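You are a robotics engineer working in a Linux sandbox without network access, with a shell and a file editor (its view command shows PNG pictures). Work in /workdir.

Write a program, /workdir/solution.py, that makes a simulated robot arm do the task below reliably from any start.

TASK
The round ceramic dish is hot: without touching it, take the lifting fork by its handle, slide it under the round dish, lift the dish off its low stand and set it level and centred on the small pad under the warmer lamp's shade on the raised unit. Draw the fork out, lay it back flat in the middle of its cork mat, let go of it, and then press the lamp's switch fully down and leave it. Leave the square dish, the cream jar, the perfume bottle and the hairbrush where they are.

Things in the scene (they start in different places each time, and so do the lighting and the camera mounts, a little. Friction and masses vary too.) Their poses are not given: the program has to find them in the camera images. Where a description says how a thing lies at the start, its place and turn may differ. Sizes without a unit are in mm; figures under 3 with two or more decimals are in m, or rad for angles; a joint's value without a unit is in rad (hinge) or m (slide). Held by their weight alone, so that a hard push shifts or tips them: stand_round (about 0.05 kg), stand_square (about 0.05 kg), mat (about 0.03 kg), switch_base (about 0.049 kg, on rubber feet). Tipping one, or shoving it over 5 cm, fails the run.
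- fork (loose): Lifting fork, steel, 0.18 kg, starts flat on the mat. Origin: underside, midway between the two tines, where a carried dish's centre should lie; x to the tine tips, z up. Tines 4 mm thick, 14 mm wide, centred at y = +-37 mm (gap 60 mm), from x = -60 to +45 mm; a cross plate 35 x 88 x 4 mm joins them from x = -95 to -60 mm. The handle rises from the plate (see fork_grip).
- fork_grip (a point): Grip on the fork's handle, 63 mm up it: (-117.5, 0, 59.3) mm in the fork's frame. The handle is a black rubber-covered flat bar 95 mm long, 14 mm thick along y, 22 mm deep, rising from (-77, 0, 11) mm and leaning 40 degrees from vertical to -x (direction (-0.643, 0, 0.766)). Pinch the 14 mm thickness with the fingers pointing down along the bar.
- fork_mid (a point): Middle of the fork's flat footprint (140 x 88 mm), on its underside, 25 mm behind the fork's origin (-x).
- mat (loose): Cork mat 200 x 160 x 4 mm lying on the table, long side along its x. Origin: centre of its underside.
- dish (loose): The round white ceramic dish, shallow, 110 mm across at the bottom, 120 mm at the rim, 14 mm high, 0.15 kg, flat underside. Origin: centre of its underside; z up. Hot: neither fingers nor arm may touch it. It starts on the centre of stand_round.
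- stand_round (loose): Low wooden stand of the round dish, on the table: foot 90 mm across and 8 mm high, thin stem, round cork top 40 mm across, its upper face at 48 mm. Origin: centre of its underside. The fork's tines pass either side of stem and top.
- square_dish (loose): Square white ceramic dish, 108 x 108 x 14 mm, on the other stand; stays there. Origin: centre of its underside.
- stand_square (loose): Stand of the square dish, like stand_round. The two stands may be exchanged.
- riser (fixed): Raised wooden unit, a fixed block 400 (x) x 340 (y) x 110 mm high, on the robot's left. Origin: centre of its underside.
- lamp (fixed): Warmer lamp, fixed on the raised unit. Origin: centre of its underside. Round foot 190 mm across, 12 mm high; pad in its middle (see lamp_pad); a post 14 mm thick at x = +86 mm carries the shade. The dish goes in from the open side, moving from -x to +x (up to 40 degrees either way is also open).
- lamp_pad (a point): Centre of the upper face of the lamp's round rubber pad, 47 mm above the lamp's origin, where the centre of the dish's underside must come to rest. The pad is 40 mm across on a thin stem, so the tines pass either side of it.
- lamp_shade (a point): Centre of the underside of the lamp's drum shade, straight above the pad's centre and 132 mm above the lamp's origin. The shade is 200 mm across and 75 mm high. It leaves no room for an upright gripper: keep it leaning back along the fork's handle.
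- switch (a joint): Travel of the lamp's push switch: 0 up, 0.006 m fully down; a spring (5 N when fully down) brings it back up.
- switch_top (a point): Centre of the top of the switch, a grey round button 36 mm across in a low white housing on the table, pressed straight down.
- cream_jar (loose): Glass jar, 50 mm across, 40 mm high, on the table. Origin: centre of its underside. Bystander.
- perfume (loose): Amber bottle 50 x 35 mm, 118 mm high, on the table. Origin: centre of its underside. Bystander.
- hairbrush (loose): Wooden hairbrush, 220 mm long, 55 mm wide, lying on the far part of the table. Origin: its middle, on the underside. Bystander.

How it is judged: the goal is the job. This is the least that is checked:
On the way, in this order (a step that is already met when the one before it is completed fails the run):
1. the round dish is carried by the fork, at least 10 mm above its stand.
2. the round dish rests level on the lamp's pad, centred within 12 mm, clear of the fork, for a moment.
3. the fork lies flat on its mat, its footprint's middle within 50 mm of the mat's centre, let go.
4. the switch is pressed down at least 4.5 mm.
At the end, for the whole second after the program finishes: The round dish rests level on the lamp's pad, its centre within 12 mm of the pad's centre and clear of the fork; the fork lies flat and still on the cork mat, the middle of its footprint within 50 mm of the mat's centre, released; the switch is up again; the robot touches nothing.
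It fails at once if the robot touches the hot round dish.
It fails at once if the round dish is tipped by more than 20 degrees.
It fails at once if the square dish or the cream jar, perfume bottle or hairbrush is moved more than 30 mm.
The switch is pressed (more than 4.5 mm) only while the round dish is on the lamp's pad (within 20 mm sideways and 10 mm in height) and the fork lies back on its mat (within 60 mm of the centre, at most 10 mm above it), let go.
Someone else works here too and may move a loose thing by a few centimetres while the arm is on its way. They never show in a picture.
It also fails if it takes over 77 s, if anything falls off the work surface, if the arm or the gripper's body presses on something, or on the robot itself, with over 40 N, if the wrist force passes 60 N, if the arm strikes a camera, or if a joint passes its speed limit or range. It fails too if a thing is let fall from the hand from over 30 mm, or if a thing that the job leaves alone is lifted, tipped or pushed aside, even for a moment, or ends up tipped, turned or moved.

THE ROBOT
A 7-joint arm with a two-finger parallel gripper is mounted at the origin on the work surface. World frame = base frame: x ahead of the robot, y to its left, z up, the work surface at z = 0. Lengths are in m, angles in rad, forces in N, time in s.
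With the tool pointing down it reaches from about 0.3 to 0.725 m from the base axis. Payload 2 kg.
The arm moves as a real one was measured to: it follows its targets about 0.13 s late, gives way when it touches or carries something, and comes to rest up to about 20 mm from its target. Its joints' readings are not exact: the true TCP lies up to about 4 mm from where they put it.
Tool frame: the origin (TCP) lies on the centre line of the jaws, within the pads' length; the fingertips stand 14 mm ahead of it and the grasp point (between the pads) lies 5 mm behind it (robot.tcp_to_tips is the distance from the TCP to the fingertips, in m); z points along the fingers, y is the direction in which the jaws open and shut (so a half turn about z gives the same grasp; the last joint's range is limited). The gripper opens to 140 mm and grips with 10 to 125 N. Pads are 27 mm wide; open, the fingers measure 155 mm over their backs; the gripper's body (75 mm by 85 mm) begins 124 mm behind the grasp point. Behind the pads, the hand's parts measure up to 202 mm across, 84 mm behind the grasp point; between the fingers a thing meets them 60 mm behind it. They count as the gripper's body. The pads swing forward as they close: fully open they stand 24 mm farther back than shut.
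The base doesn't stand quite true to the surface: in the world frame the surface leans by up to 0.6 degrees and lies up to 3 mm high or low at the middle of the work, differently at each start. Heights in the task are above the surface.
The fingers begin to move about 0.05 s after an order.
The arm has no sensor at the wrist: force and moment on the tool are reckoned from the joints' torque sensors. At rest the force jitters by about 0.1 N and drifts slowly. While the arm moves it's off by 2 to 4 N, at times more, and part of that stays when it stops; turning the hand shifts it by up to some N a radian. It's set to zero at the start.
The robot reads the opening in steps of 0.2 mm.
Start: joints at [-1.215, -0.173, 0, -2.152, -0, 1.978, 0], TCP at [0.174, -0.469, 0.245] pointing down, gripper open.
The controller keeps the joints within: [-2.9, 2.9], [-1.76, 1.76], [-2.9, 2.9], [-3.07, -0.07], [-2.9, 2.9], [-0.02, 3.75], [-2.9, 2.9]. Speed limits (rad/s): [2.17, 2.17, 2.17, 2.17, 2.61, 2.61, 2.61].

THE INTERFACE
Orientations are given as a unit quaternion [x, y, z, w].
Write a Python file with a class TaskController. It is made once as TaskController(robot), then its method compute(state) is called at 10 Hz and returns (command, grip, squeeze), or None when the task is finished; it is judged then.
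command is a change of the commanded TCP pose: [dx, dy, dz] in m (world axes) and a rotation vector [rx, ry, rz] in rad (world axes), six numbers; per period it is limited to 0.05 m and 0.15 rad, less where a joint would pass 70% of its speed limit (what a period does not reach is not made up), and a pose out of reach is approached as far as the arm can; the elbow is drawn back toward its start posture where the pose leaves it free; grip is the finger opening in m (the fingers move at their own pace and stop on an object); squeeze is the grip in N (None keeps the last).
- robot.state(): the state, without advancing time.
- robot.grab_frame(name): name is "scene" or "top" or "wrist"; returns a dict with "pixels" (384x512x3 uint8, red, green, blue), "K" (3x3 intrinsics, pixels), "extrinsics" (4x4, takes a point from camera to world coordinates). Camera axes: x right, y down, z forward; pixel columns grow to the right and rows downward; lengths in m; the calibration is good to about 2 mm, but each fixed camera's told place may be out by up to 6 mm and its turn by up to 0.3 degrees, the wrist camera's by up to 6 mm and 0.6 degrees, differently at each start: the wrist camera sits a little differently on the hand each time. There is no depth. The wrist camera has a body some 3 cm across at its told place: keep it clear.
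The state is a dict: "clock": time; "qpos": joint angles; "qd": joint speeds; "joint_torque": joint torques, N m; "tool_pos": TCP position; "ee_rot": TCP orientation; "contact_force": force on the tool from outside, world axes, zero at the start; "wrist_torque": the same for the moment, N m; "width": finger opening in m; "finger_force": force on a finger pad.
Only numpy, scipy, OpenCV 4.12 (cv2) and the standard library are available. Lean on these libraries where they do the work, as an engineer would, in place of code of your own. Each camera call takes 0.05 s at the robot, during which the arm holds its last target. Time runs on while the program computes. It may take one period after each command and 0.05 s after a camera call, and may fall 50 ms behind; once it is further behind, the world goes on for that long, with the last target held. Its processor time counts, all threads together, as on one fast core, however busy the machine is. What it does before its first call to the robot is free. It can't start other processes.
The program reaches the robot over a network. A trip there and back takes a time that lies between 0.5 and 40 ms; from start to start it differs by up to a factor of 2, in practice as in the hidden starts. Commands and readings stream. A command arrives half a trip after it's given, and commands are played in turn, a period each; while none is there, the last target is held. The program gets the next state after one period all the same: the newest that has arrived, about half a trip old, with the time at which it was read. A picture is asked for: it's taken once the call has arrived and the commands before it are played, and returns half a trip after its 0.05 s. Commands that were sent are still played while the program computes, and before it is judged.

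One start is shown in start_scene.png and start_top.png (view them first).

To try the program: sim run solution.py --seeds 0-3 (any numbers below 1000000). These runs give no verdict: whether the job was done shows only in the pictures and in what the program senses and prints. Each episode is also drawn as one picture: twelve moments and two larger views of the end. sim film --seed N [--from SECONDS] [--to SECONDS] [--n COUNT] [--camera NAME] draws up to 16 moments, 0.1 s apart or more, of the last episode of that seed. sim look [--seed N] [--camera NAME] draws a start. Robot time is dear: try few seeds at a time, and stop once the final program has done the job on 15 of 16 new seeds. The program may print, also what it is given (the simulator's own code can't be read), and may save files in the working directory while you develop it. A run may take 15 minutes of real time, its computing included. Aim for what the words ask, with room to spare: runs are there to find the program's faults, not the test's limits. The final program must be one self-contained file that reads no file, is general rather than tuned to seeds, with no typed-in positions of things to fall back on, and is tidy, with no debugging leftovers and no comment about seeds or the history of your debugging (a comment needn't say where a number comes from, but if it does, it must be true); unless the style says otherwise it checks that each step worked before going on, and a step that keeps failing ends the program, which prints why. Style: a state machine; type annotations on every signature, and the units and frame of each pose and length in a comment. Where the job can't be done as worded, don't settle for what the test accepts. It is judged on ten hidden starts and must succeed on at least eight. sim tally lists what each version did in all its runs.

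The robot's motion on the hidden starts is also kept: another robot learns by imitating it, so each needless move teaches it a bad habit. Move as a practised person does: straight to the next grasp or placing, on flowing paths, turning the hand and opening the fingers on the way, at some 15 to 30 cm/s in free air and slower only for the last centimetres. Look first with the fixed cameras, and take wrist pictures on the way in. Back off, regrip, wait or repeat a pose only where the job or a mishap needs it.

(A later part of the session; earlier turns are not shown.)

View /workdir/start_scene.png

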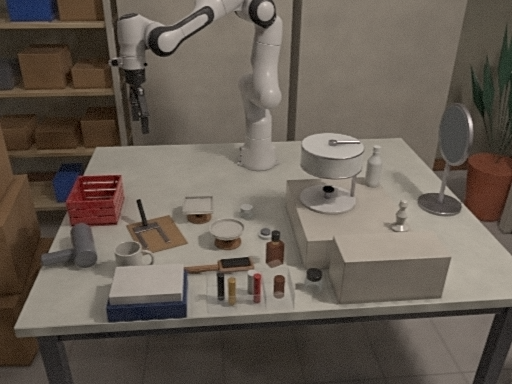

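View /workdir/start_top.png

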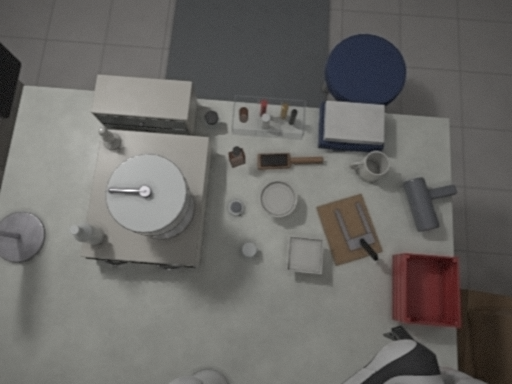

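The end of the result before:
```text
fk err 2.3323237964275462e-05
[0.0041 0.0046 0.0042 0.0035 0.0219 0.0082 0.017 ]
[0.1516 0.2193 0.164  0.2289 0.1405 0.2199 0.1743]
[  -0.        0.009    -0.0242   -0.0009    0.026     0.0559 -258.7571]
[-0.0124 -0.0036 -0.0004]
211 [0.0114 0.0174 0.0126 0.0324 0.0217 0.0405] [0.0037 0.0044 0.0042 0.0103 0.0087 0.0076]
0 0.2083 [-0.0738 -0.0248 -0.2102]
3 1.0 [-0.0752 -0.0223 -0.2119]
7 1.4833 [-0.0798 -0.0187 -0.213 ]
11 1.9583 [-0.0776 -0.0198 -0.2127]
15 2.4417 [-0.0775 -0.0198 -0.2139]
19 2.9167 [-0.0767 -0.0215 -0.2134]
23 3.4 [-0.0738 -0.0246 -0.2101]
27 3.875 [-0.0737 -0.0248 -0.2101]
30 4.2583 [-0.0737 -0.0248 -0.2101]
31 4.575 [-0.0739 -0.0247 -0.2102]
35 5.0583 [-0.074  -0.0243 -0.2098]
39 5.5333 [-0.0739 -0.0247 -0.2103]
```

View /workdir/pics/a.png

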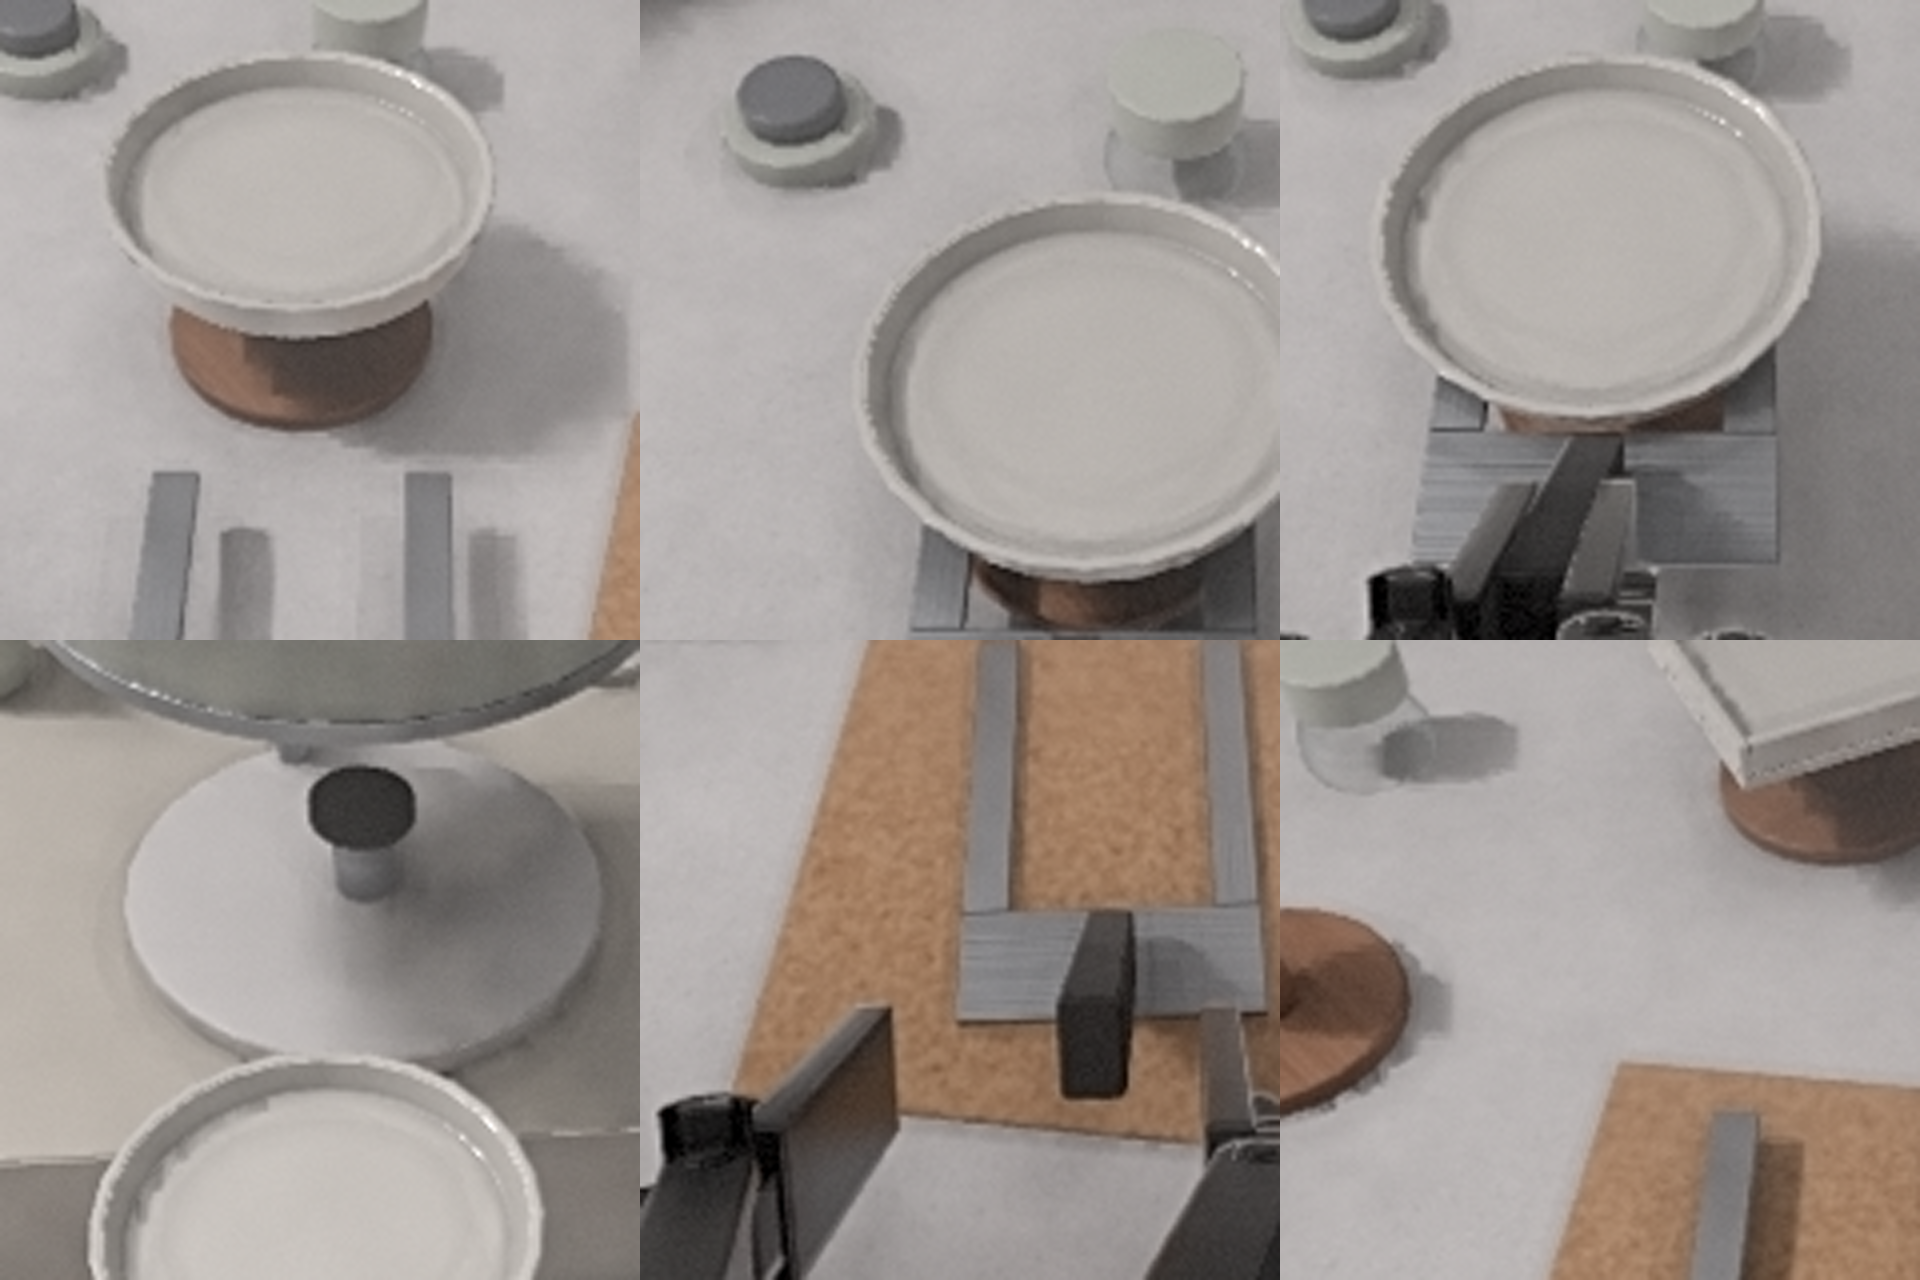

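```bash
cd /workdir; cat > dev/p1.py <<'E'
"""Carry a hot dish to the warmer lamp on a lifting fork, lay the fork back and press the switch.

The fixed cameras find everything first; wrist pictures taken on the way in correct each approach.

Lengths are in m, angles in rad, forces in N and times in s.  A pose is a 4x4 matrix that takes
points from a thing's own frame to the world (robot base) frame, unless its comment names another.
"""
from __future__ import annotations

from collections import Counter
from collections.abc import Callable, Generator, Sequence
from dataclasses import dataclass
from enum import Enum, auto
from functools import cached_property
from typing import Any, NamedTuple

import cv2
import numpy as np
from scipy.interpolate import make_interp_spline
from scipy.ndimage import correlate1d, uniform_filter1d
from scipy.optimize import least_squares
from scipy.spatial.transform import Rotation

cv2.setNumThreads(1)

Array = np.ndarray

# ------------------------------------------------------------------------------------------------
# Poses
# ------------------------------------------------------------------------------------------------


def pose(x: float = 0.0, y: float = 0.0, z: float = 0.0, yaw: float = 0.0) -> Array:
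    """A level pose: shift (m) and turn about z (rad), in the frame it is applied in."""
    c, s = np.cos(yaw), np.sin(yaw)
    return np.array([[c, -s, 0, x], [s, c, 0, y], [0, 0, 1, z], [0, 0, 0, 1.0]])


def yaw_of(frame: Array) -> float:
    """Heading of a pose's x axis (rad, world)."""
    return float(np.arctan2(frame[1, 0], frame[0, 0]))


def wrap(angle: Array | float) -> Array | float:
    """The same angle within -pi..pi (rad)."""
    return (angle + np.pi) % (2 * np.pi) - np.pi


def transform(frame: Array, points: Array) -> Array:
    """Points (m) taken from a pose's own frame to its parent frame."""
    return points @ frame[:3, :3].T + frame[:3, 3]


def difference(to: Array, origin: Array) -> Array:
    """Shift (m) and rotation vector (rad), in world axes, that lead from one pose to another."""
    turn = Rotation.from_matrix(to[:3, :3] @ origin[:3, :3].T).as_rotvec()
    return np.r_[to[:3, 3] - origin[:3, 3], turn]


def displaced(origin: Array, change: Array) -> Array:
    """A pose after a shift (m) and a rotation vector (rad), both in world axes."""
    result = origin.copy()
    result[:3, 3] += change[:3]
    result[:3, :3] = Rotation.from_rotvec(change[3:]).as_matrix() @ origin[:3, :3]
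    return result


def apart(a: Array, b: Array) -> float:
    """Horizontal distance between two poses (m)."""
    return float(np.linalg.norm(a[:2, 3] - b[:2, 3]))


# ------------------------------------------------------------------------------------------------
# Vision: find a thing's outline on a level plane, then fit its edges in the picture
# ------------------------------------------------------------------------------------------------


class Picture:
    """One camera frame; `camera` is the camera's pose (m, world)."""

    def __init__(self, pixels: Array, intrinsics: Array, camera: Array) -> None:
        self.rgb = pixels.astype(np.float32)
        self.camera = camera
        self.projection = intrinsics @ np.linalg.inv(camera)[:3]

    @cached_property
    def light(self) -> Array:
        """Log brightness, in which an edge is as strong in shadow as in full light."""
        return np.log(self.rgb @ np.ones(3, np.float32) + 30)

    @cached_property
    def brown(self) -> Array:
        """About 0.3 on cork and wood, 0 on grey, white and red."""
        red, green, blue = cv2.split(self.rgb)
        return np.clip(4 * np.minimum(red - green, green - blue) / (red + green + blue + 30), 0, 0.3)

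    def project(self, points: Array) -> Array:
        """Pixel column and row of points (m, world)."""
        rays = points @ self.projection[:, :3].T + self.projection[:, 3]
        return rays[:, :2] / np.maximum(rays[:, 2:], 1e-3)

    def plan_view(self, channel: str, corner: Array, cells: Sequence[int], cell: float) -> Array:
        """A channel redrawn on a level grid of `cell` (m) from `corner` (m, world); NaN if unseen."""
        grid = np.array([[cell, 0, corner[0]], [0, cell, corner[1]], [0, 0, corner[2]], [0, 0, 1]])
        return cv2.warpPerspective(getattr(self, channel), self.projection @ grid, tuple(cells),
                                   flags=cv2.WARP_INVERSE_MAP | cv2.INTER_LINEAR, borderValue=np.nan)


class Edge(Enum):
    """How a channel changes across an outline, going outward."""
    RISING = auto()
    FALLING = auto()
    EITHER = auto()
    RIDGE = auto()


@dataclass(frozen=True)
class Outline:
    """The outline of an upright prism, in its thing's frame (m)."""
    corners: Array          # x, y of each corner, counter-clockwise
    bottom: float
    top: float
    channel: str            # the Picture channel that shows it
    edge: Edge
    weight: float = 1.0     # how much it counts beside the thing's other outlines

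    @cached_property
    def samples(self) -> tuple[Array, Array]:
        """Points (m) on the top edge about 2 mm apart, and their outward normals."""
        points, normals = [], []
        for a, b in zip(self.corners, np.roll(self.corners, -1, axis=0)):
            length = np.linalg.norm(b - a)
            count = max(1, round(length / 0.002))
            points += [[*(a + (b - a) * (i + 0.5) / count), self.top] for i in range(count)]
            normals += [[(b - a)[1] / length, (a - b)[0] / length, 0.0]] * count
        return np.array(points), np.array(normals)

    def silhouette(self, eye: Array) -> tuple[Array, Array]:
        """The samples seen from `eye` (m, thing's frame): sides that face it end at the bottom."""
        points, normals = self.samples
        facing = np.sum((eye - points) * normals, axis=1) > 0
        return np.c_[points[:, :2], np.where(facing, self.bottom, self.top)], normals


def circle(radius: float) -> Array:
    """Corners of a circle about the origin (m)."""
    angles = np.linspace(0, 2 * np.pi, 72, endpoint=False)
    return radius * np.c_[np.cos(angles), np.sin(angles)]


def rectangle(length: float, width: float) -> Array:
    """Corners of a rectangle about the origin (m)."""
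    return np.array([[1, 1], [-1, 1], [-1, -1], [1, -1]]) * [length / 2, width / 2]


FAINT_SLOPE = 0.012     # change of a channel per grid cell at which an edge counts half
FAINT_EDGE = 0.02       # filter response below which no edge is taken as seen


class Grid:
    """Level places at which a thing's origin is sought: a square of +-`half` (m) about a pose."""

    def __init__(self, centre: Array, half: float, cell: float = 0.003) -> None:
        self.cell = cell
        self.count = 2 * round(half / cell) + 1
        self.corner = centre[:3, 3] - np.array([1, 1, 0]) * (self.count // 2) * cell   # m, world
        steps = np.arange(self.count) * cell
        self.x, self.y = np.meshgrid(self.corner[0] + steps, self.corner[1] + steps)   # m, world

    def distance(self, place: Array) -> Array:
        """Horizontal distance of each cell from a pose (m)."""
        return np.hypot(self.x - place[0, 3], self.y - place[1, 3])

    def match(self, picture: Picture, outline: Outline, yaws: Sequence[float] = (0.0,)) -> Array:
        """How well the picture's edges follow the outline (-1..1), for each yaw and cell."""
        points, normals = outline.samples
        pad = int(np.linalg.norm(points[:, :2], axis=1).max() / self.cell) + 2
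        corner = self.corner + [-pad * self.cell, -pad * self.cell, outline.top]
        view = picture.plan_view(outline.channel, corner, [self.count + 2 * pad] * 2, self.cell)
        view = cv2.GaussianBlur(view, (5, 5), 0.7)
        slope = np.nan_to_num(cv2.Sobel(view, -1, 1, 0) + 1j * cv2.Sobel(view, -1, 0, 1)) / 8
        # Squaring a direction, written as a complex number, drops its sign.
        power = 1 if outline.edge in (Edge.RISING, Edge.FALLING) else 2
        field = (slope / np.hypot(np.abs(slope), FAINT_SLOPE)) ** power
        field = np.dstack([field.real, field.imag]).astype(np.float32)
        sign = -1 if outline.edge is Edge.FALLING else 1
        scores = []
        for yaw in yaws:
            cells = np.rint(transform(pose(yaw=yaw), points) / self.cell).astype(int) + pad
            ways = sign * (normals @ [1, 1j, 0] * np.exp(1j * yaw)) ** power / len(points)
            template = np.zeros((2 * pad + 1, 2 * pad + 1, 2), np.float32)
            np.add.at(template, (cells[:, 1], cells[:, 0]), np.c_[ways.real, ways.imag])
            scores.append(cv2.matchTemplate(field, template, cv2.TM_CCORR))
        return np.array(scores)

    def loosen(self, scores: Array) -> Array:
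        """Each score raised to the best within 9 mm, the room for two cameras to disagree."""
        size = 2 * round(0.009 / self.cell) + 1
        return np.array([cv2.dilate(layer, np.ones((size, size))) for layer in scores])

    def best(self, scores: Array, yaws: Sequence[float] = (0.0,)) -> tuple[Array, float]:
        """The pose (m, world) with the highest score, and that score."""
        turn, row, column = np.unravel_index(np.argmax(scores), scores.shape)
        place = pose(self.x[row, column], self.y[row, column], self.corner[2], yaws[turn])
        return place, float(scores[turn, row, column])


def trace(picture: Picture, outline: Outline, frame: Array, reach: float) -> tuple[Array, ...]:
    """Look up to `reach` pixels across an outline at `frame` (m, world) for its true edge.

    Returns the points in view (m, thing's frame), their outward directions in the picture, the
    pixel at which the edge lies beside each, and whether one was seen.
    """
    points, normals = outline.silhouette(transform(np.linalg.inv(frame), picture.camera[:3, 3]))
    pixels = picture.project(transform(frame, points))
    along = picture.project(transform(frame, points + 1e-3 * np.cross([0, 0, 1], normals))) - pixels
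    outward = np.c_[-along[:, 1], along[:, 0]] / (np.linalg.norm(along, axis=1)[:, None] + 1e-9)
    inside = np.all((pixels > 4) & (pixels < np.array(picture.rgb.shape[1::-1]) - 5), axis=1)
    points, pixels, outward = points[inside], pixels[inside], outward[inside]
    if not inside.any():
        return points, outward, pixels, inside[inside]
    offsets = np.arange(-reach - 3, reach + 3.1, 0.25)
    where = (pixels[:, None] + offsets[:, None] * outward[:, None]).astype(np.float32)
    profile = cv2.remap(getattr(picture, outline.channel), where, None, cv2.INTER_LINEAR,
                        borderMode=cv2.BORDER_REPLICATE)
    profile = uniform_filter1d(profile, 3, axis=0)
    u = np.arange(-12, 13) * 0.25 / 0.8
    kernel = (1 - u * u if outline.edge is Edge.RIDGE else u) * np.exp(-u * u / 2)
    response = correlate1d(profile, 2 * (kernel - kernel.mean()) / np.abs(kernel).sum(), axis=1)
    if outline.edge is Edge.FALLING:
        response = -response
    elif outline.edge is Edge.EITHER:
        response = np.abs(response)
    peaks = (response >= np.roll(response, 1, axis=1)) & (response > np.roll(response, -1, axis=1))
    merit = np.where(peaks & (np.abs(offsets) <= reach) & (response > FAINT_EDGE), response, 0)
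    merit = np.sqrt(merit) * np.exp(-(offsets / reach) ** 2)
    found = pixels + offsets[merit.argmax(axis=1), None] * outward
    return points, outward, found, merit.max(axis=1) > 0


def fit(picture: Picture, outlines: Sequence[Outline], guess: Array,
        height_doubt: float = 0.005) -> tuple[Array, float]:
    """Refine a level pose (m, world) whose height is known to about `height_doubt` (m).

    Also returns the share of the outlines in view that lies on edges in the picture.
    """
    doubt = np.array([0.02, 0.02, height_doubt, 0.1])       # x, y, z (m) and yaw (rad)
    change = np.zeros(4)
    for reach in (4.0, 2.5, 1.5):
        traces = [trace(picture, outline, guess @ pose(*change), reach) for outline in outlines]
        points, outward, found, seen = (np.concatenate(part) for part in zip(*traces))
        if seen.sum() < 20:
            return guess, 0.0
        weights = seen * np.concatenate([np.full(len(t[0]), o.weight) for o, t in zip(outlines, traces)])

        def misses(trial: Array) -> Array:
            pixels = picture.project(transform(guess @ pose(*trial), points))
            return np.sum((pixels - found) * outward, axis=1)

        def residuals(trial: Array) -> Array:
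            miss = misses(trial)
            return np.r_[weights * miss / np.hypot(1, miss / (0.3 * reach)), trial / doubt]

        change = least_squares(residuals, change, x_scale=doubt, method="lm", xtol=1e-3, ftol=1e-3).x
    return guess @ pose(*change), float(np.mean(seen & (np.abs(misses(change)) < 0.8)))


# ------------------------------------------------------------------------------------------------
# The things (m, each in its own frame; heights from its origin)
# ------------------------------------------------------------------------------------------------

MAT_TOP = 0.004
TINE_TOP = 0.004
STAND_TOP = 0.048
PAD_TOP = 0.047
RISER_TOP = 0.110
BUTTON_TOP = 0.021      # estimated by touch
FORK_MID_X = -0.025

MAT = Outline(rectangle(0.200, 0.160), 0.0, MAT_TOP, "brown", Edge.FALLING)
FORK = Outline(np.array([[45, 44], [-95, 44], [-95, -44], [45, -44], [45, -30], [-60, -30],
                         [-60, 30], [45, 30]]) / 1000, 0.0, TINE_TOP, "brown", Edge.RISING)
DISH_RIM = Outline(circle(0.0585), 0.014, 0.014, "light", Edge.RIDGE)
SQUARE_RIM = Outline(rectangle(0.106, 0.106), 0.014, 0.014, "light", Edge.EITHER)
# A stand's foot, in the frame of the dish on it.
STAND_FOOT = Outline(circle(0.045), -STAND_TOP, 0.004 - STAND_TOP, "brown", Edge.FALLING)
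JAR_LID = Outline(circle(0.025), 0.040, 0.040, "light", Edge.EITHER)
BUTTON = Outline(circle(0.018), 0.013, BUTTON_TOP, "light", Edge.RISING)
LAMP_PAD = Outline(circle(0.020), PAD_TOP - 0.003, PAD_TOP, "light", Edge.RISING, 2.0)
LAMP_FOOT = Outline(circle(0.095), 0.012, 0.012, "light", Edge.EITHER)
LAMP_SHADE = Outline(circle(0.100), 0.132, 0.207, "light", Edge.EITHER)
E
cat > dev/t1.py <<'E'
import sys,pickle,time;sys.path.insert(0,'dev')
from p1 import *
np.set_printoptions(precision=1,suppress=True,linewidth=200)
log,pics=pickle.load(open('data/e1.pkl','rb'))
W={p['k']:p for p in pics if p['name']=='wrist'}
def draw(p,outs,F,n=200):
    c=p.project(transform(F,np.array([[0,0,outs[0].top]])))[0];o=np.clip((c-n/2).astype(int),0,[512-n,384-n])
    im=cv2.resize(p.rgb[o[1]:o[1]+n,o[0]:o[0]+n].astype(np.uint8),None,fx=3,fy=3,interpolation=cv2.INTER_CUBIC)
    for ol in outs:
        pts,out,fo,seen=trace(p,ol,F,1.5)
        for u in p.project(transform(F,pts))[::2]: cv2.circle(im,tuple(np.rint((u-o)*3+1).astype(int)),0,(255,0,0),2)
    return im
ims=[]
def go(name,ks,outs,g,yaws=None,show=()):
    for k in W:
        if not ks[0]<=k<=ks[1]: continue
        f=W[k];t=time.time();p=Picture(f['pixels'],f['K'],f['extrinsics']);G=Grid(g,.05,.002);ys=[0] if yaws is None else yaw_of(g)+yaws
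        F,sc=G.best(G.match(p,outs[0],ys),ys);t1=time.time();F2,q=fit(p,outs,F)
        print(name,k,f['tag'],F[:3,3]*1e3,'%.2f'%sc,F2[:3,3]*1e3,'%.1f q%.2f'%(np.degrees(yaw_of(F2)),q),'%.0f %.0f ms'%((t1-t)*1e3,(time.time()-t1)*1e3))
        if k in show: ims.append(draw(p,outs,F2))
go('fork',(0,72),[FORK],pose(.504,-.34,.004,.73),np.linspace(-.3,.3,11),(71,))
go('mat',(0,72),[MAT],pose(.48,-.35,0,.61),np.linspace(-.3,.3,11))
go('mat',(270,290),[MAT],pose(.48,-.35,0,.61),np.linspace(-.3,.3,11))
go('dish',(70,140),[DISH_RIM],pose(.455,-.127,.048),show=(111,))
go('dish+f',(86,126),[DISH_RIM,STAND_FOOT],pose(.455,-.127,.048),show=(119,))
go('lamp',(175,200),[LAMP_PAD,LAMP_FOOT],pose(.545,.299,.11),show=(191,))
go('lamp+s',(175,200),[LAMP_PAD,LAMP_FOOT,LAMP_SHADE],pose(.545,.299,.11),show=(195,))
go('sw',(130,165),[BUTTON],pose(.47,.06,0),show=(139,))
cv2.imwrite('pics/a.png',np.vstack([np.hstack(ims[:3]),np.hstack(ims[3:6])])[...,::-1])
E
python3 dev/t1.py
```

View /workdir/pics/a.png

```text
fork 0  [ 502. -350.    4.] 0.91 [ 511.8 -348.9  -10.2] 44.0 q0.76 35 10 ms
fork 3 pre [ 502. -348.    4.] 0.90 [ 506.4 -348.8   -3.9] 44.3 q0.53 26 14 ms
fork 7 pre [ 500. -348.    4.] 0.91 [ 505.5 -348.    -4. ] 44.4 q0.63 24 12 ms
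fork 11 pre [ 500. -348.    4.] 0.92 [ 504.7 -346.8   -4.1] 44.2 q0.73 23 11 ms
fork 15 pre [ 500. -346.    4.] 0.93 [ 503.2 -345.5   -1.9] 44.1 q0.72 27 9 ms
fork 19 pre [ 500. -346.    4.] 0.94 [ 504.3 -343.2   -0.3] 43.9 q0.77 23 10 ms
fork 23 pre [ 502. -344.    4.] 0.94 [ 504.1 -342.9    0.9] 44.0 q0.80 22 8 ms
fork 27 pre [ 500. -346.    4.] 0.93 [ 502.5 -344.3    1.5] 44.1 q0.76 23 9 ms
fork 30 pre [ 502. -346.    4.] 0.94 [ 504.1 -342.8    1. ] 44.0 q0.78 29 9 ms
fork 31 pre [ 502. -346.    4.] 0.94 [ 504.4 -342.6    0.5] 43.9 q0.80 24 10 ms
fork 35 pre [ 502. -344.    4.] 0.93 [ 504.4 -342.6    0.4] 44.0 q0.82 24 9 ms
fork 39 pre [ 502. -344.    4.] 0.94 [ 504.3 -342.8    0.7] 43.8 q0.84 25 8 ms
fork 40 pre [ 502. -346.    4.] 0.93 [ 504.2 -342.6    0.7] 44.0 q0.81 24 13 ms
fork 43 in [ 502. -346.    4.] 0.94 [ 504.4 -342.6    0.8] 43.9 q0.84 26 11 ms
fork 47 in [ 502. -346.    4.] 0.93 [ 503.1 -344.3    1.1] 43.9 q0.81 24 8 ms
fork 51 in [ 502. -346.    4.] 0.92 [ 502.9 -344.3    1.6] 44.2 q0.71 24 8 ms
fork 55 in [ 502. -346.    4.] 0.92 [ 503.1 -344.3    1.4] 44.2 q0.69 24 10 ms
fork 59 in [ 502. -344.    4.] 0.92 [ 503.4 -344.1    1.2] 44.1 q0.72 24 10 ms
fork 71 lift [ 500. -342.    4.] 0.91 [ 501.2 -340.4    2. ] 41.3 q0.77 25 8 ms
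mat 0  [ 474. -358.    0.] 0.94 [ 481.3 -357.   -10.3] 35.7 q0.98 33 8 ms
mat 3 pre [ 472. -358.    0.] 0.92 [ 481.1 -356.9  -10.1] 35.8 q0.98 32 8 ms
mat 7 pre [ 474. -358.    0.] 0.95 [ 479.  -356.3   -8.3] 36.0 q0.95 27 9 ms
mat 11 pre [ 474. -358.    0.] 0.94 [ 477.9 -354.9   -7.7] 35.9 q0.89 28 11 ms
mat 15 pre [ 474. -356.    0.] 0.95 [ 477.2 -353.8   -6.3] 35.8 q0.78 27 10 ms
mat 19 pre [ 474. -356.    0.] 0.94 [ 477.3 -352.5   -5.8] 35.8 q0.78 27 10 ms
mat 23 pre [ 474. -354.    0.] 0.91 [ 477.5 -351.9   -5.2] 35.7 q0.73 28 11 ms
mat 27 pre [ 474. -354.    0.] 0.91 [ 477.5 -351.8   -5.4] 35.8 q0.72 28 10 ms
mat 30 pre [ 474. -354.    0.] 0.90 [ 477.5 -351.8   -5.4] 35.8 q0.74 31 10 ms
mat 31 pre [ 474. -354.    0.] 0.90 [ 477.4 -351.8   -5.4] 35.8 q0.72 29 9 ms
mat 35 pre [ 474. -354.    0.] 0.91 [ 477.5 -351.7   -5.4] 35.7 q0.72 28 10 ms
mat 39 pre [ 474. -354.    0.] 0.91 [ 477.5 -351.7   -5.3] 35.8 q0.72 28 11 ms
mat 40 pre [ 474. -356.    0.] 0.91 [ 477.5 -351.7   -5.3] 35.7 q0.73 28 11 ms
mat 43 in [ 474. -354.    0.] 0.90 [ 477.5 -351.8   -5.2] 35.7 q0.72 27 10 ms
mat 47 in [ 474. -356.    0.] 0.91 [ 475.8 -353.1   -4.9] 35.7 q0.80 28 8 ms
mat 51 in [ 476. -354.    0.] 0.80 [ 476.  -353.2   -4.6] 35.8 q0.75 27 11 ms
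mat 55 in [ 474. -354.    0.] 0.81 [ 476.2 -353.2   -4.6] 35.7 q0.73 28 10 ms
mat 59 in [ 476. -354.    0.] 0.81 [ 476.1 -353.3   -4.5] 35.7 q0.73 28 10 ms
mat 71 lift [ 476. -354.    0.] 0.80 [ 476.1 -353.3   -4.5] 35.7 q0.78 27 9 ms
mat 271 back [ 476. -356.    0.] 0.39 [ 476.6 -356.2   -6.3] 35.8 q0.73 28 6 ms
mat 275 dn [ 476. -354.    0.] 0.59 [ 475.4 -354.7   -6.1] 35.6 q0.62 27 7 ms
mat 279 dn [ 474. -354.    0.] 0.52 [ 476.6 -353.1   -8.2] 35.8 q0.49 27 8 ms
mat 283 dn2 [ 474. -356.    0.] 0.68 [ 475.5 -353.4   -5.6] 35.6 q0.69 27 8 ms
mat 287 dn2 [ 472. -356.    0.] 0.75 [ 475.6 -353.5   -4.7] 35.7 q0.77 28 7 ms
dish 71 lift [ 449. -135.   48.] 0.56 [ 452.8 -121.8   39.7] 0.6 q0.93 5 5 ms
dish 75 lift [ 449. -135.   48.] 0.54 [ 453.  -121.2   39.2] 0.1 q0.86 3 6 ms
dish 79 lift [ 451. -137.   48.] 0.76 [ 451.7 -123.8   39.4] 2.6 q0.98 2 11 ms
dish 83 lift [ 449. -135.   48.] 0.76 [ 451.6 -123.3   38.1] -0.4 q1.00 2 5 ms
dish 87 lift [ 449. -135.   48.] 0.77 [ 451.6 -123.4   38.2] -0.3 q0.99 2 6 ms
dish 88 lift [ 449. -135.   48.] 0.76 [ 451.6 -123.5   38.4] -0.2 q1.00 3 6 ms
dish 91 todish [ 449. -135.   48.] 0.79 [ 451.7 -123.4   38.5] 0.3 q1.00 3 6 ms
dish 95 todish [ 449. -135.   48.] 0.81 [ 452.9 -123.7   38.7] 0.2 q1.00 2 6 ms
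dish 99 down [ 449. -135.   48.] 0.80 [ 454.4 -124.7   38.7] -0.4 q1.00 3 7 ms
dish 103 down [ 449. -133.   48.] 0.74 [ 455.6 -123.9   39. ] 0.1 q1.00 3 8 ms
dish 107 down [ 449. -133.   48.] 0.74 [ 455.5 -123.8   39.9] 0.4 q1.00 3 6 ms
dish 111 ins [ 449. -133.   48.] 0.74 [ 455.3 -123.6   39.7] 0.0 q0.99 3 6 ms
dish 115 ins [ 451. -135.   48.] 0.75 [ 455.  -124.1   40. ] -0.3 q1.00 3 7 ms
dish 119 ins [ 449. -133.   48.] 0.76 [ 455.1 -124.8   40. ] -0.1 q0.99 3 6 ms
dish 123 ins [ 449. -135.   48.] 0.80 [ 454.4 -125.8   39.9] -0.2 q0.95 3 9 ms
dish 127 ins [ 449. -135.   48.] 0.82 [ 453.9 -126.9   40.1] 0.3 q0.90 3 10 ms
dish 131 ins [ 449. -135.   48.] 0.80 [ 453.3 -128.4   41. ] -0.1 q0.91 3 11 ms
dish 135 ins [ 451. -135.   48.] 0.79 [ 453.3 -128.9   41.3] 1.0 q0.86 3 10 ms
dish 138 ins [ 451. -135.   48.] 0.80 [ 453.2 -128.7   41. ] 0.1 q0.88 3 9 ms
dish 139 up [ 451. -135.   48.] 0.81 [ 453.1 -128.8   41. ] 0.6 q0.83 3 9 ms
dish+f 87 lift [ 449. -135.   48.] 0.77 [ 451.5 -123.4   38.3] -0.2 q0.70 4 13 ms
dish+f 88 lift [ 449. -135.   48.] 0.76 [ 451.3 -124.    38.9] -1.2 q0.71 3 11 ms
dish+f 91 todish [ 449. -135.   48.] 0.79 [ 451.5 -123.6   38.7] 0.1 q0.70 2 9 ms
dish+f 95 todish [ 449. -135.   48.] 0.81 [ 452.7 -124.1   39.1] 0.2 q0.69 2 8 ms
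dish+f 99 down [ 449. -135.   48.] 0.80 [ 454.  -125.1   39.1] -1.9 q0.71 2 10 ms
dish+f 103 down [ 449. -133.   48.] 0.74 [ 454.9 -124.7   39.9] 3.3 q0.67 3 11 ms
dish+f 107 down [ 449. -133.   48.] 0.74 [ 453.5 -126.5   42.3] -3.4 q0.69 3 13 ms
dish+f 111 ins [ 449. -133.   48.] 0.74 [ 454.4 -124.8   40.8] 3.0 q0.70 2 12 ms
dish+f 115 ins [ 451. -135.   48.] 0.75 [ 454.8 -124.3   40.2] 0.2 q0.70 3 10 ms
dish+f 119 ins [ 449. -133.   48.] 0.76 [ 454.9 -125.    40.2] 0.5 q0.70 2 9 ms
dish+f 123 ins [ 449. -135.   48.] 0.80 [ 454.3 -125.9   40.1] 0.4 q0.66 3 11 ms
lamp 175 tolamp [531. 281. 110.] 0.70 [535.8 302.1  98.9] 2.9 q0.73 3 14 ms
lamp 179 tolamp [535. 283. 110.] 0.95 [535.8 293.8 105.4] 1.1 q0.70 3 14 ms
lamp 183 tolamp [537. 283. 110.] 0.94 [536.6 282.5 111.9] 0.1 q0.58 2 8 ms
lamp 187 inlamp [537. 283. 110.] 0.97 [536.6 280.9 112.8] -0.8 q0.58 2 8 ms
lamp 191 inlamp [537. 283. 110.] 0.96 [536.2 293.9 105.1] -0.1 q0.67 2 14 ms
lamp 195 inlamp [537. 283. 110.] 0.97 [536.7 293.5 102.9] 2.2 q0.53 2 11 ms
lamp 199 inlamp [539. 283. 110.] 0.72 [537.9 286.1 110.1] 0.3 q0.38 2 10 ms
lamp+s 175 tolamp [531. 281. 110.] 0.70 [535.8 302.1  98.9] 2.9 q0.73 2 14 ms
lamp+s 179 tolamp [535. 283. 110.] 0.95 [534.6 273.5 117.5] 4.6 q0.65 2 14 ms
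lamp+s 183 tolamp [537. 283. 110.] 0.94 [536.1 275.5 116.7] -2.7 q0.62 2 14 ms
lamp+s 187 inlamp [537. 283. 110.] 0.97 [536.1 275.9 116.4] 4.1 q0.62 2 13 ms
lamp+s 191 inlamp [537. 283. 110.] 0.96 [536.3 293.2 105.6] -0.6 q0.62 2 18 ms
lamp+s 195 inlamp [537. 283. 110.] 0.97 [537.1 283.6 111.4] 0.5 q0.39 2 12 ms
lamp+s 199 inlamp [539. 283. 110.] 0.72 [537.9 281.2 114.7] -0.7 q0.35 5 15 ms
sw 131 ins [460.  46.   0.] 0.71 [463.7  58.   -4.9] 0.4 q0.97 3 5 ms
sw 135 ins [460.  46.   0.] 0.74 [463.8  58.2  -5.1] 0.2 q1.00 3 5 ms
sw 138 ins [460.  46.   0.] 0.72 [463.8  58.4  -5.2] 0.2 q1.00 2 5 ms
sw 139 up [460.  46.   0.] 0.71 [463.8  58.5  -5.3] 0.3 q1.00 2 5 ms
sw 143 up [460.  46.   0.] 0.76 [463.9  58.8  -5.7] 0.2 q0.99 2 6 ms
sw 147 up [460.  46.   0.] 0.80 [463.4  56.1  -4. ] 0.1 q1.00 2 5 ms
sw 151 up [460.  46.   0.] 0.80 [463.5  57.3  -5.1] 0.4 q0.99 2 6 ms
sw 155 up [460.  48.   0.] 0.85 [463.6  58.1  -5.9] -0.0 q1.00 2 5 ms
sw 158 up [460.  48.   0.] 0.84 [463.5  57.9  -5.7] -0.1 q1.00 2 5 ms
sw 159 up2 [460.  46.   0.] 0.82 [463.7  58.   -5.8] -0.2 q1.00 2 5 ms
sw 163 up2 [460.  46.   0.] 0.85 [463.2  56.2  -4.7] -0.1 q0.99 2 4 ms
```

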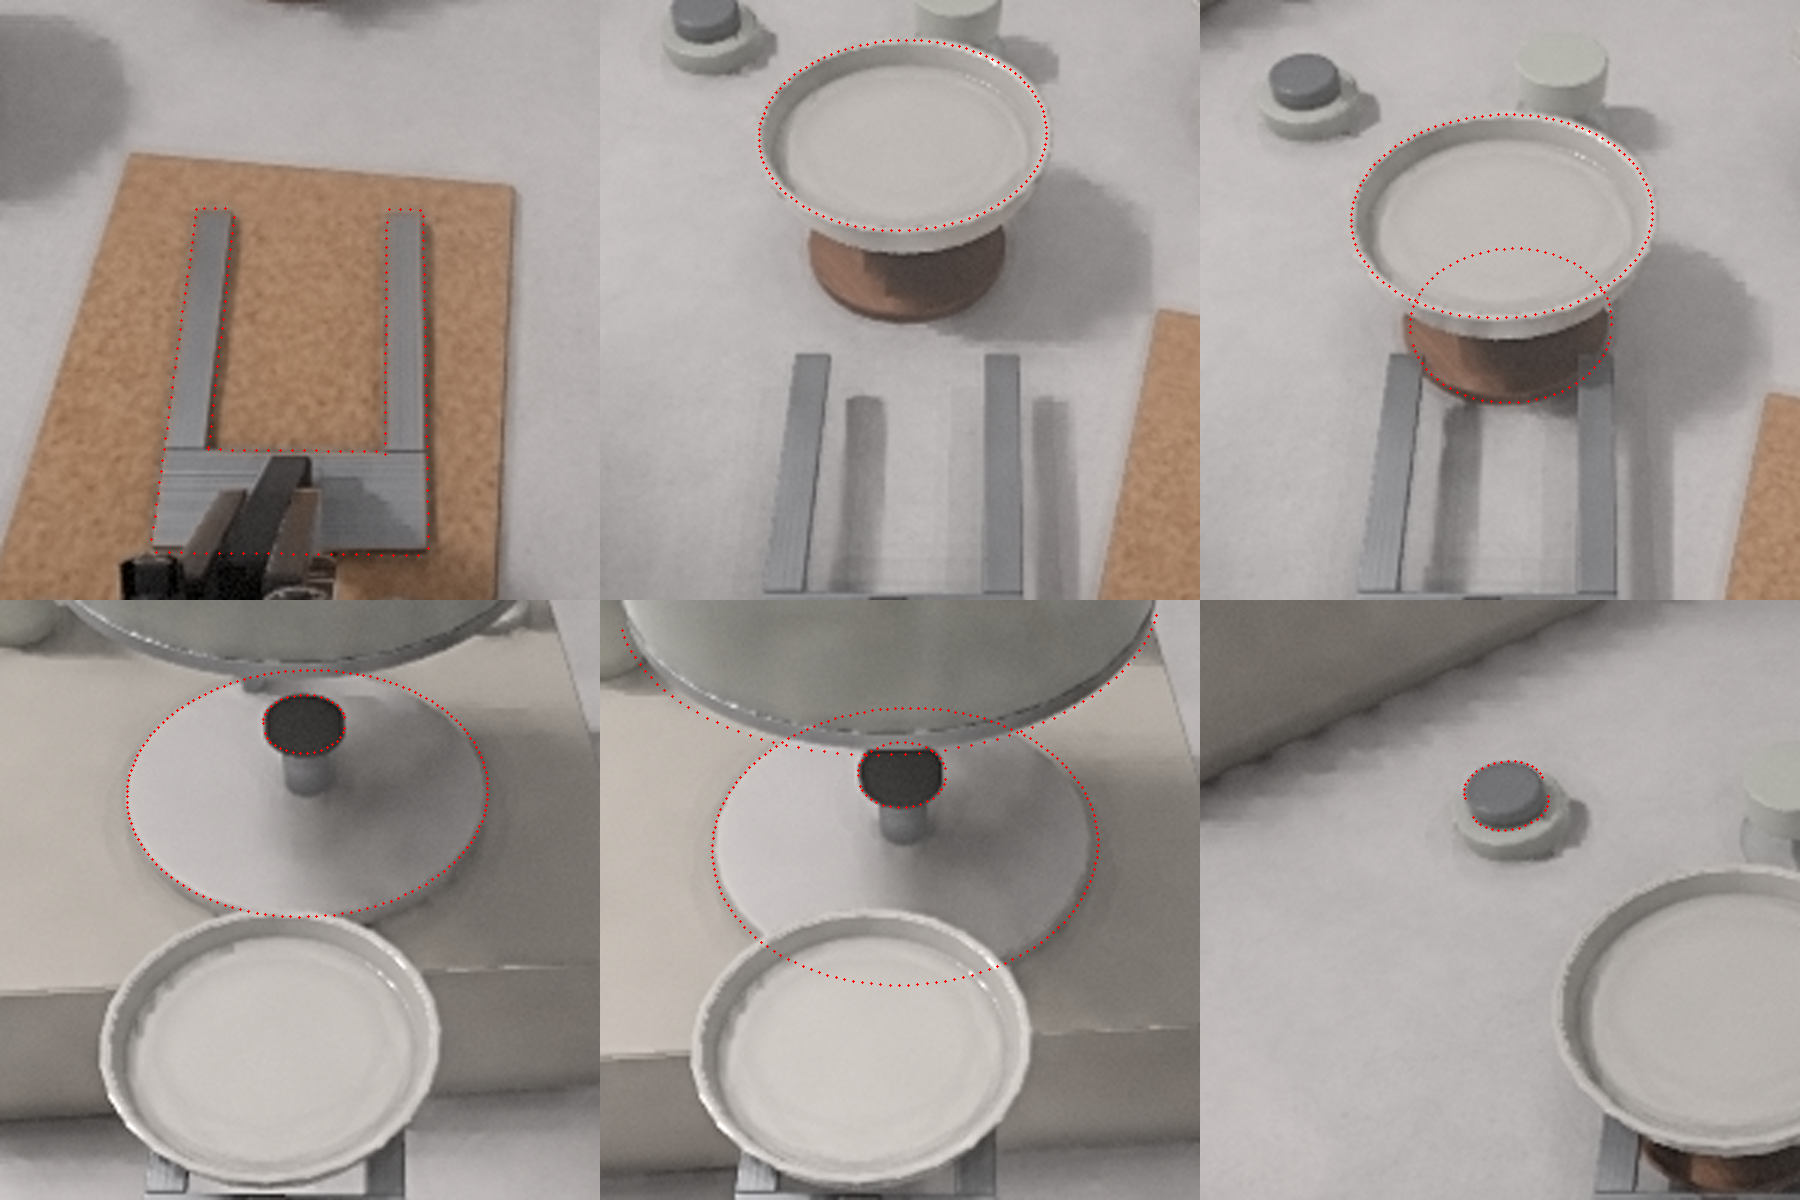

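```bash
cd /workdir; cat > dev/ba.py <<'E'
import sys,pickle,time;sys.path.insert(0,'dev')
from p1 import *
np.set_printoptions(precision=2,suppress=True,linewidth=200)
log,pics=pickle.load(open('data/e1.pkl','rb'))
W={p['k']:p for p in pics if p['name']=='wrist'}
obs=[]
def go(name,ks,outs,g):
    for k in W:
        if not any(a<=k<=b for a,b in ks): continue
        f=W[k];p=Picture(f['pixels'],f['K'],f['extrinsics']);F,q=fit(p,outs,g);F,q=fit(p,outs,F)
        for j,o in enumerate(outs):
            pts,out,fo,seen=trace(p,o,F,2.);m=np.sum((p.project(transform(F,pts))-fo)*out,1);ok=seen&(abs(m)<1.2)
            S,N=o.samples;n=N[np.argmin(np.linalg.norm(pts[:,None,:2]-S[None,:,:2],axis=2),1)] if len(pts) else pts
            obs.append((name,name+str(j),f,pts[ok],n[ok],out[ok],fo[ok]))
    G[name]=g
G={}
go('fork',[(0,59)],[FORK],pose(.504,-.344,.001,.768))
go('mat',[(0,72),(270,290)],[MAT],pose(.477,-.353,-.005,.625))
go('dish',[(70,123)],[DISH_RIM],pose(.454,-.124,.039))
go('lamp',[(175,195)],[LAMP_PAD,LAMP_FOOT],pose(.536,.294,.105))
go('sw',[(80,165)],[BUTTON],pose(.4637,.058,-.005))
names=list(G);on=sorted({o[1] for o in obs})
def res(x,use):
    r=[];M=displaced(np.eye(4),x[:6])
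    for n,o,f,P,N,out,fo in obs:
        i=names.index(n);F=G[n]@pose(*x[8+4*i:12+4*i]);c=transform(np.linalg.inv(f['extrinsics']@M)@F,P+N*x[28+on.index(o)])
        u=c[:,:2]/c[:,2:];u=u*(1+x[6]*use[0]+use[1]*x[7]*(u*u).sum(1)[:,None]);u=u*f['K'][0,0]+f['K'][:2,2]
        r.append(np.sum((u-fo)*out,1))
    return np.r_[np.concatenate(r),x*10]
for use in((0,0),(1,0),(0,1),(1,1)):
    s=least_squares(res,np.zeros(28+len(on)),args=(use,),loss='soft_l1',f_scale=.4,x_scale=.001);x=s.x
    print(use,'rms %.3f'%np.std(s.fun),'mount',x[:3]*1e3,np.degrees(x[3:6]),'f,k1 %.4f %.4f'%tuple(x[6:8]),dict(zip(on,(x[28:]*1e3).round(2).tolist())))
    print({n:((G[n]@pose(*x[8+4*i:12+4*i]))[:3,3]*1e3).round(1).tolist() for i,n in enumerate(names)})
E
python3 dev/ba.py
```

```text
(0, 0) rms 0.412 mount [-0.09 -0.3  -2.72] [0.39 0.35 0.38] f,k1 -0.0000 0.0000 {'dish0': -1.04, 'fork0': -0.59, 'lamp0': 0.39, 'lamp1': -0.2, 'mat0': -0.89, 'sw0': -0.65}
{'fork': [505.8, -345.5, 6.9], 'mat': [478.4, -354.6, 1.4], 'dish': [454.5, -131.0, 49.1], 'lamp': [540.2, 294.7, 110.1], 'sw': [465.8, 51.2, 4.6]}
(1, 0) rms 0.408 mount [ 0.4  -1.72  2.11] [0.25 0.37 0.4 ] f,k1 -0.0103 -0.0000 {'dish0': -0.95, 'fork0': -0.58, 'lamp0': 0.38, 'lamp1': -0.09, 'mat0': -0.74, 'sw0': -0.67}
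{'fork': [507.1, -345.2, 5.8], 'mat': [479.7, -354.1, 0.0], 'dish': [455.9, -130.2, 47.7], 'lamp': [541.0, 295.6, 109.4], 'sw': [466.8, 51.3, 4.1]}
(0, 1) rms 0.408 mount [ 0.82 -0.35 -0.63] [0.38 0.33 0.34] f,k1 0.0000 -0.0040 {'dish0': -1.03, 'fork0': -0.58, 'lamp0': 0.41, 'lamp1': -0.08, 'mat0': -0.78, 'sw0': -0.68}
{'fork': [507.0, -345.4, 4.9], 'mat': [479.6, -354.4, -0.7], 'dish': [455.2, -131.2, 47.9], 'lamp': [540.8, 295.5, 108.5], 'sw': [466.3, 50.3, 3.9]}
(1, 1) rms 0.406 mount [ 0.98 -1.5   2.8 ] [0.27 0.35 0.37] f,k1 -0.0085 -0.0029 {'dish0': -0.96, 'fork0': -0.57, 'lamp0': 0.4, 'lamp1': -0.02, 'mat0': -0.69, 'sw0': -0.69}
{'fork': [507.7, -345.2, 4.5], 'mat': [480.4, -354.1, -1.2], 'dish': [456.2, -130.5, 47.1], 'lamp': [541.3, 296.0, 108.3], 'sw': [467.0, 50.6, 3.7]}
```

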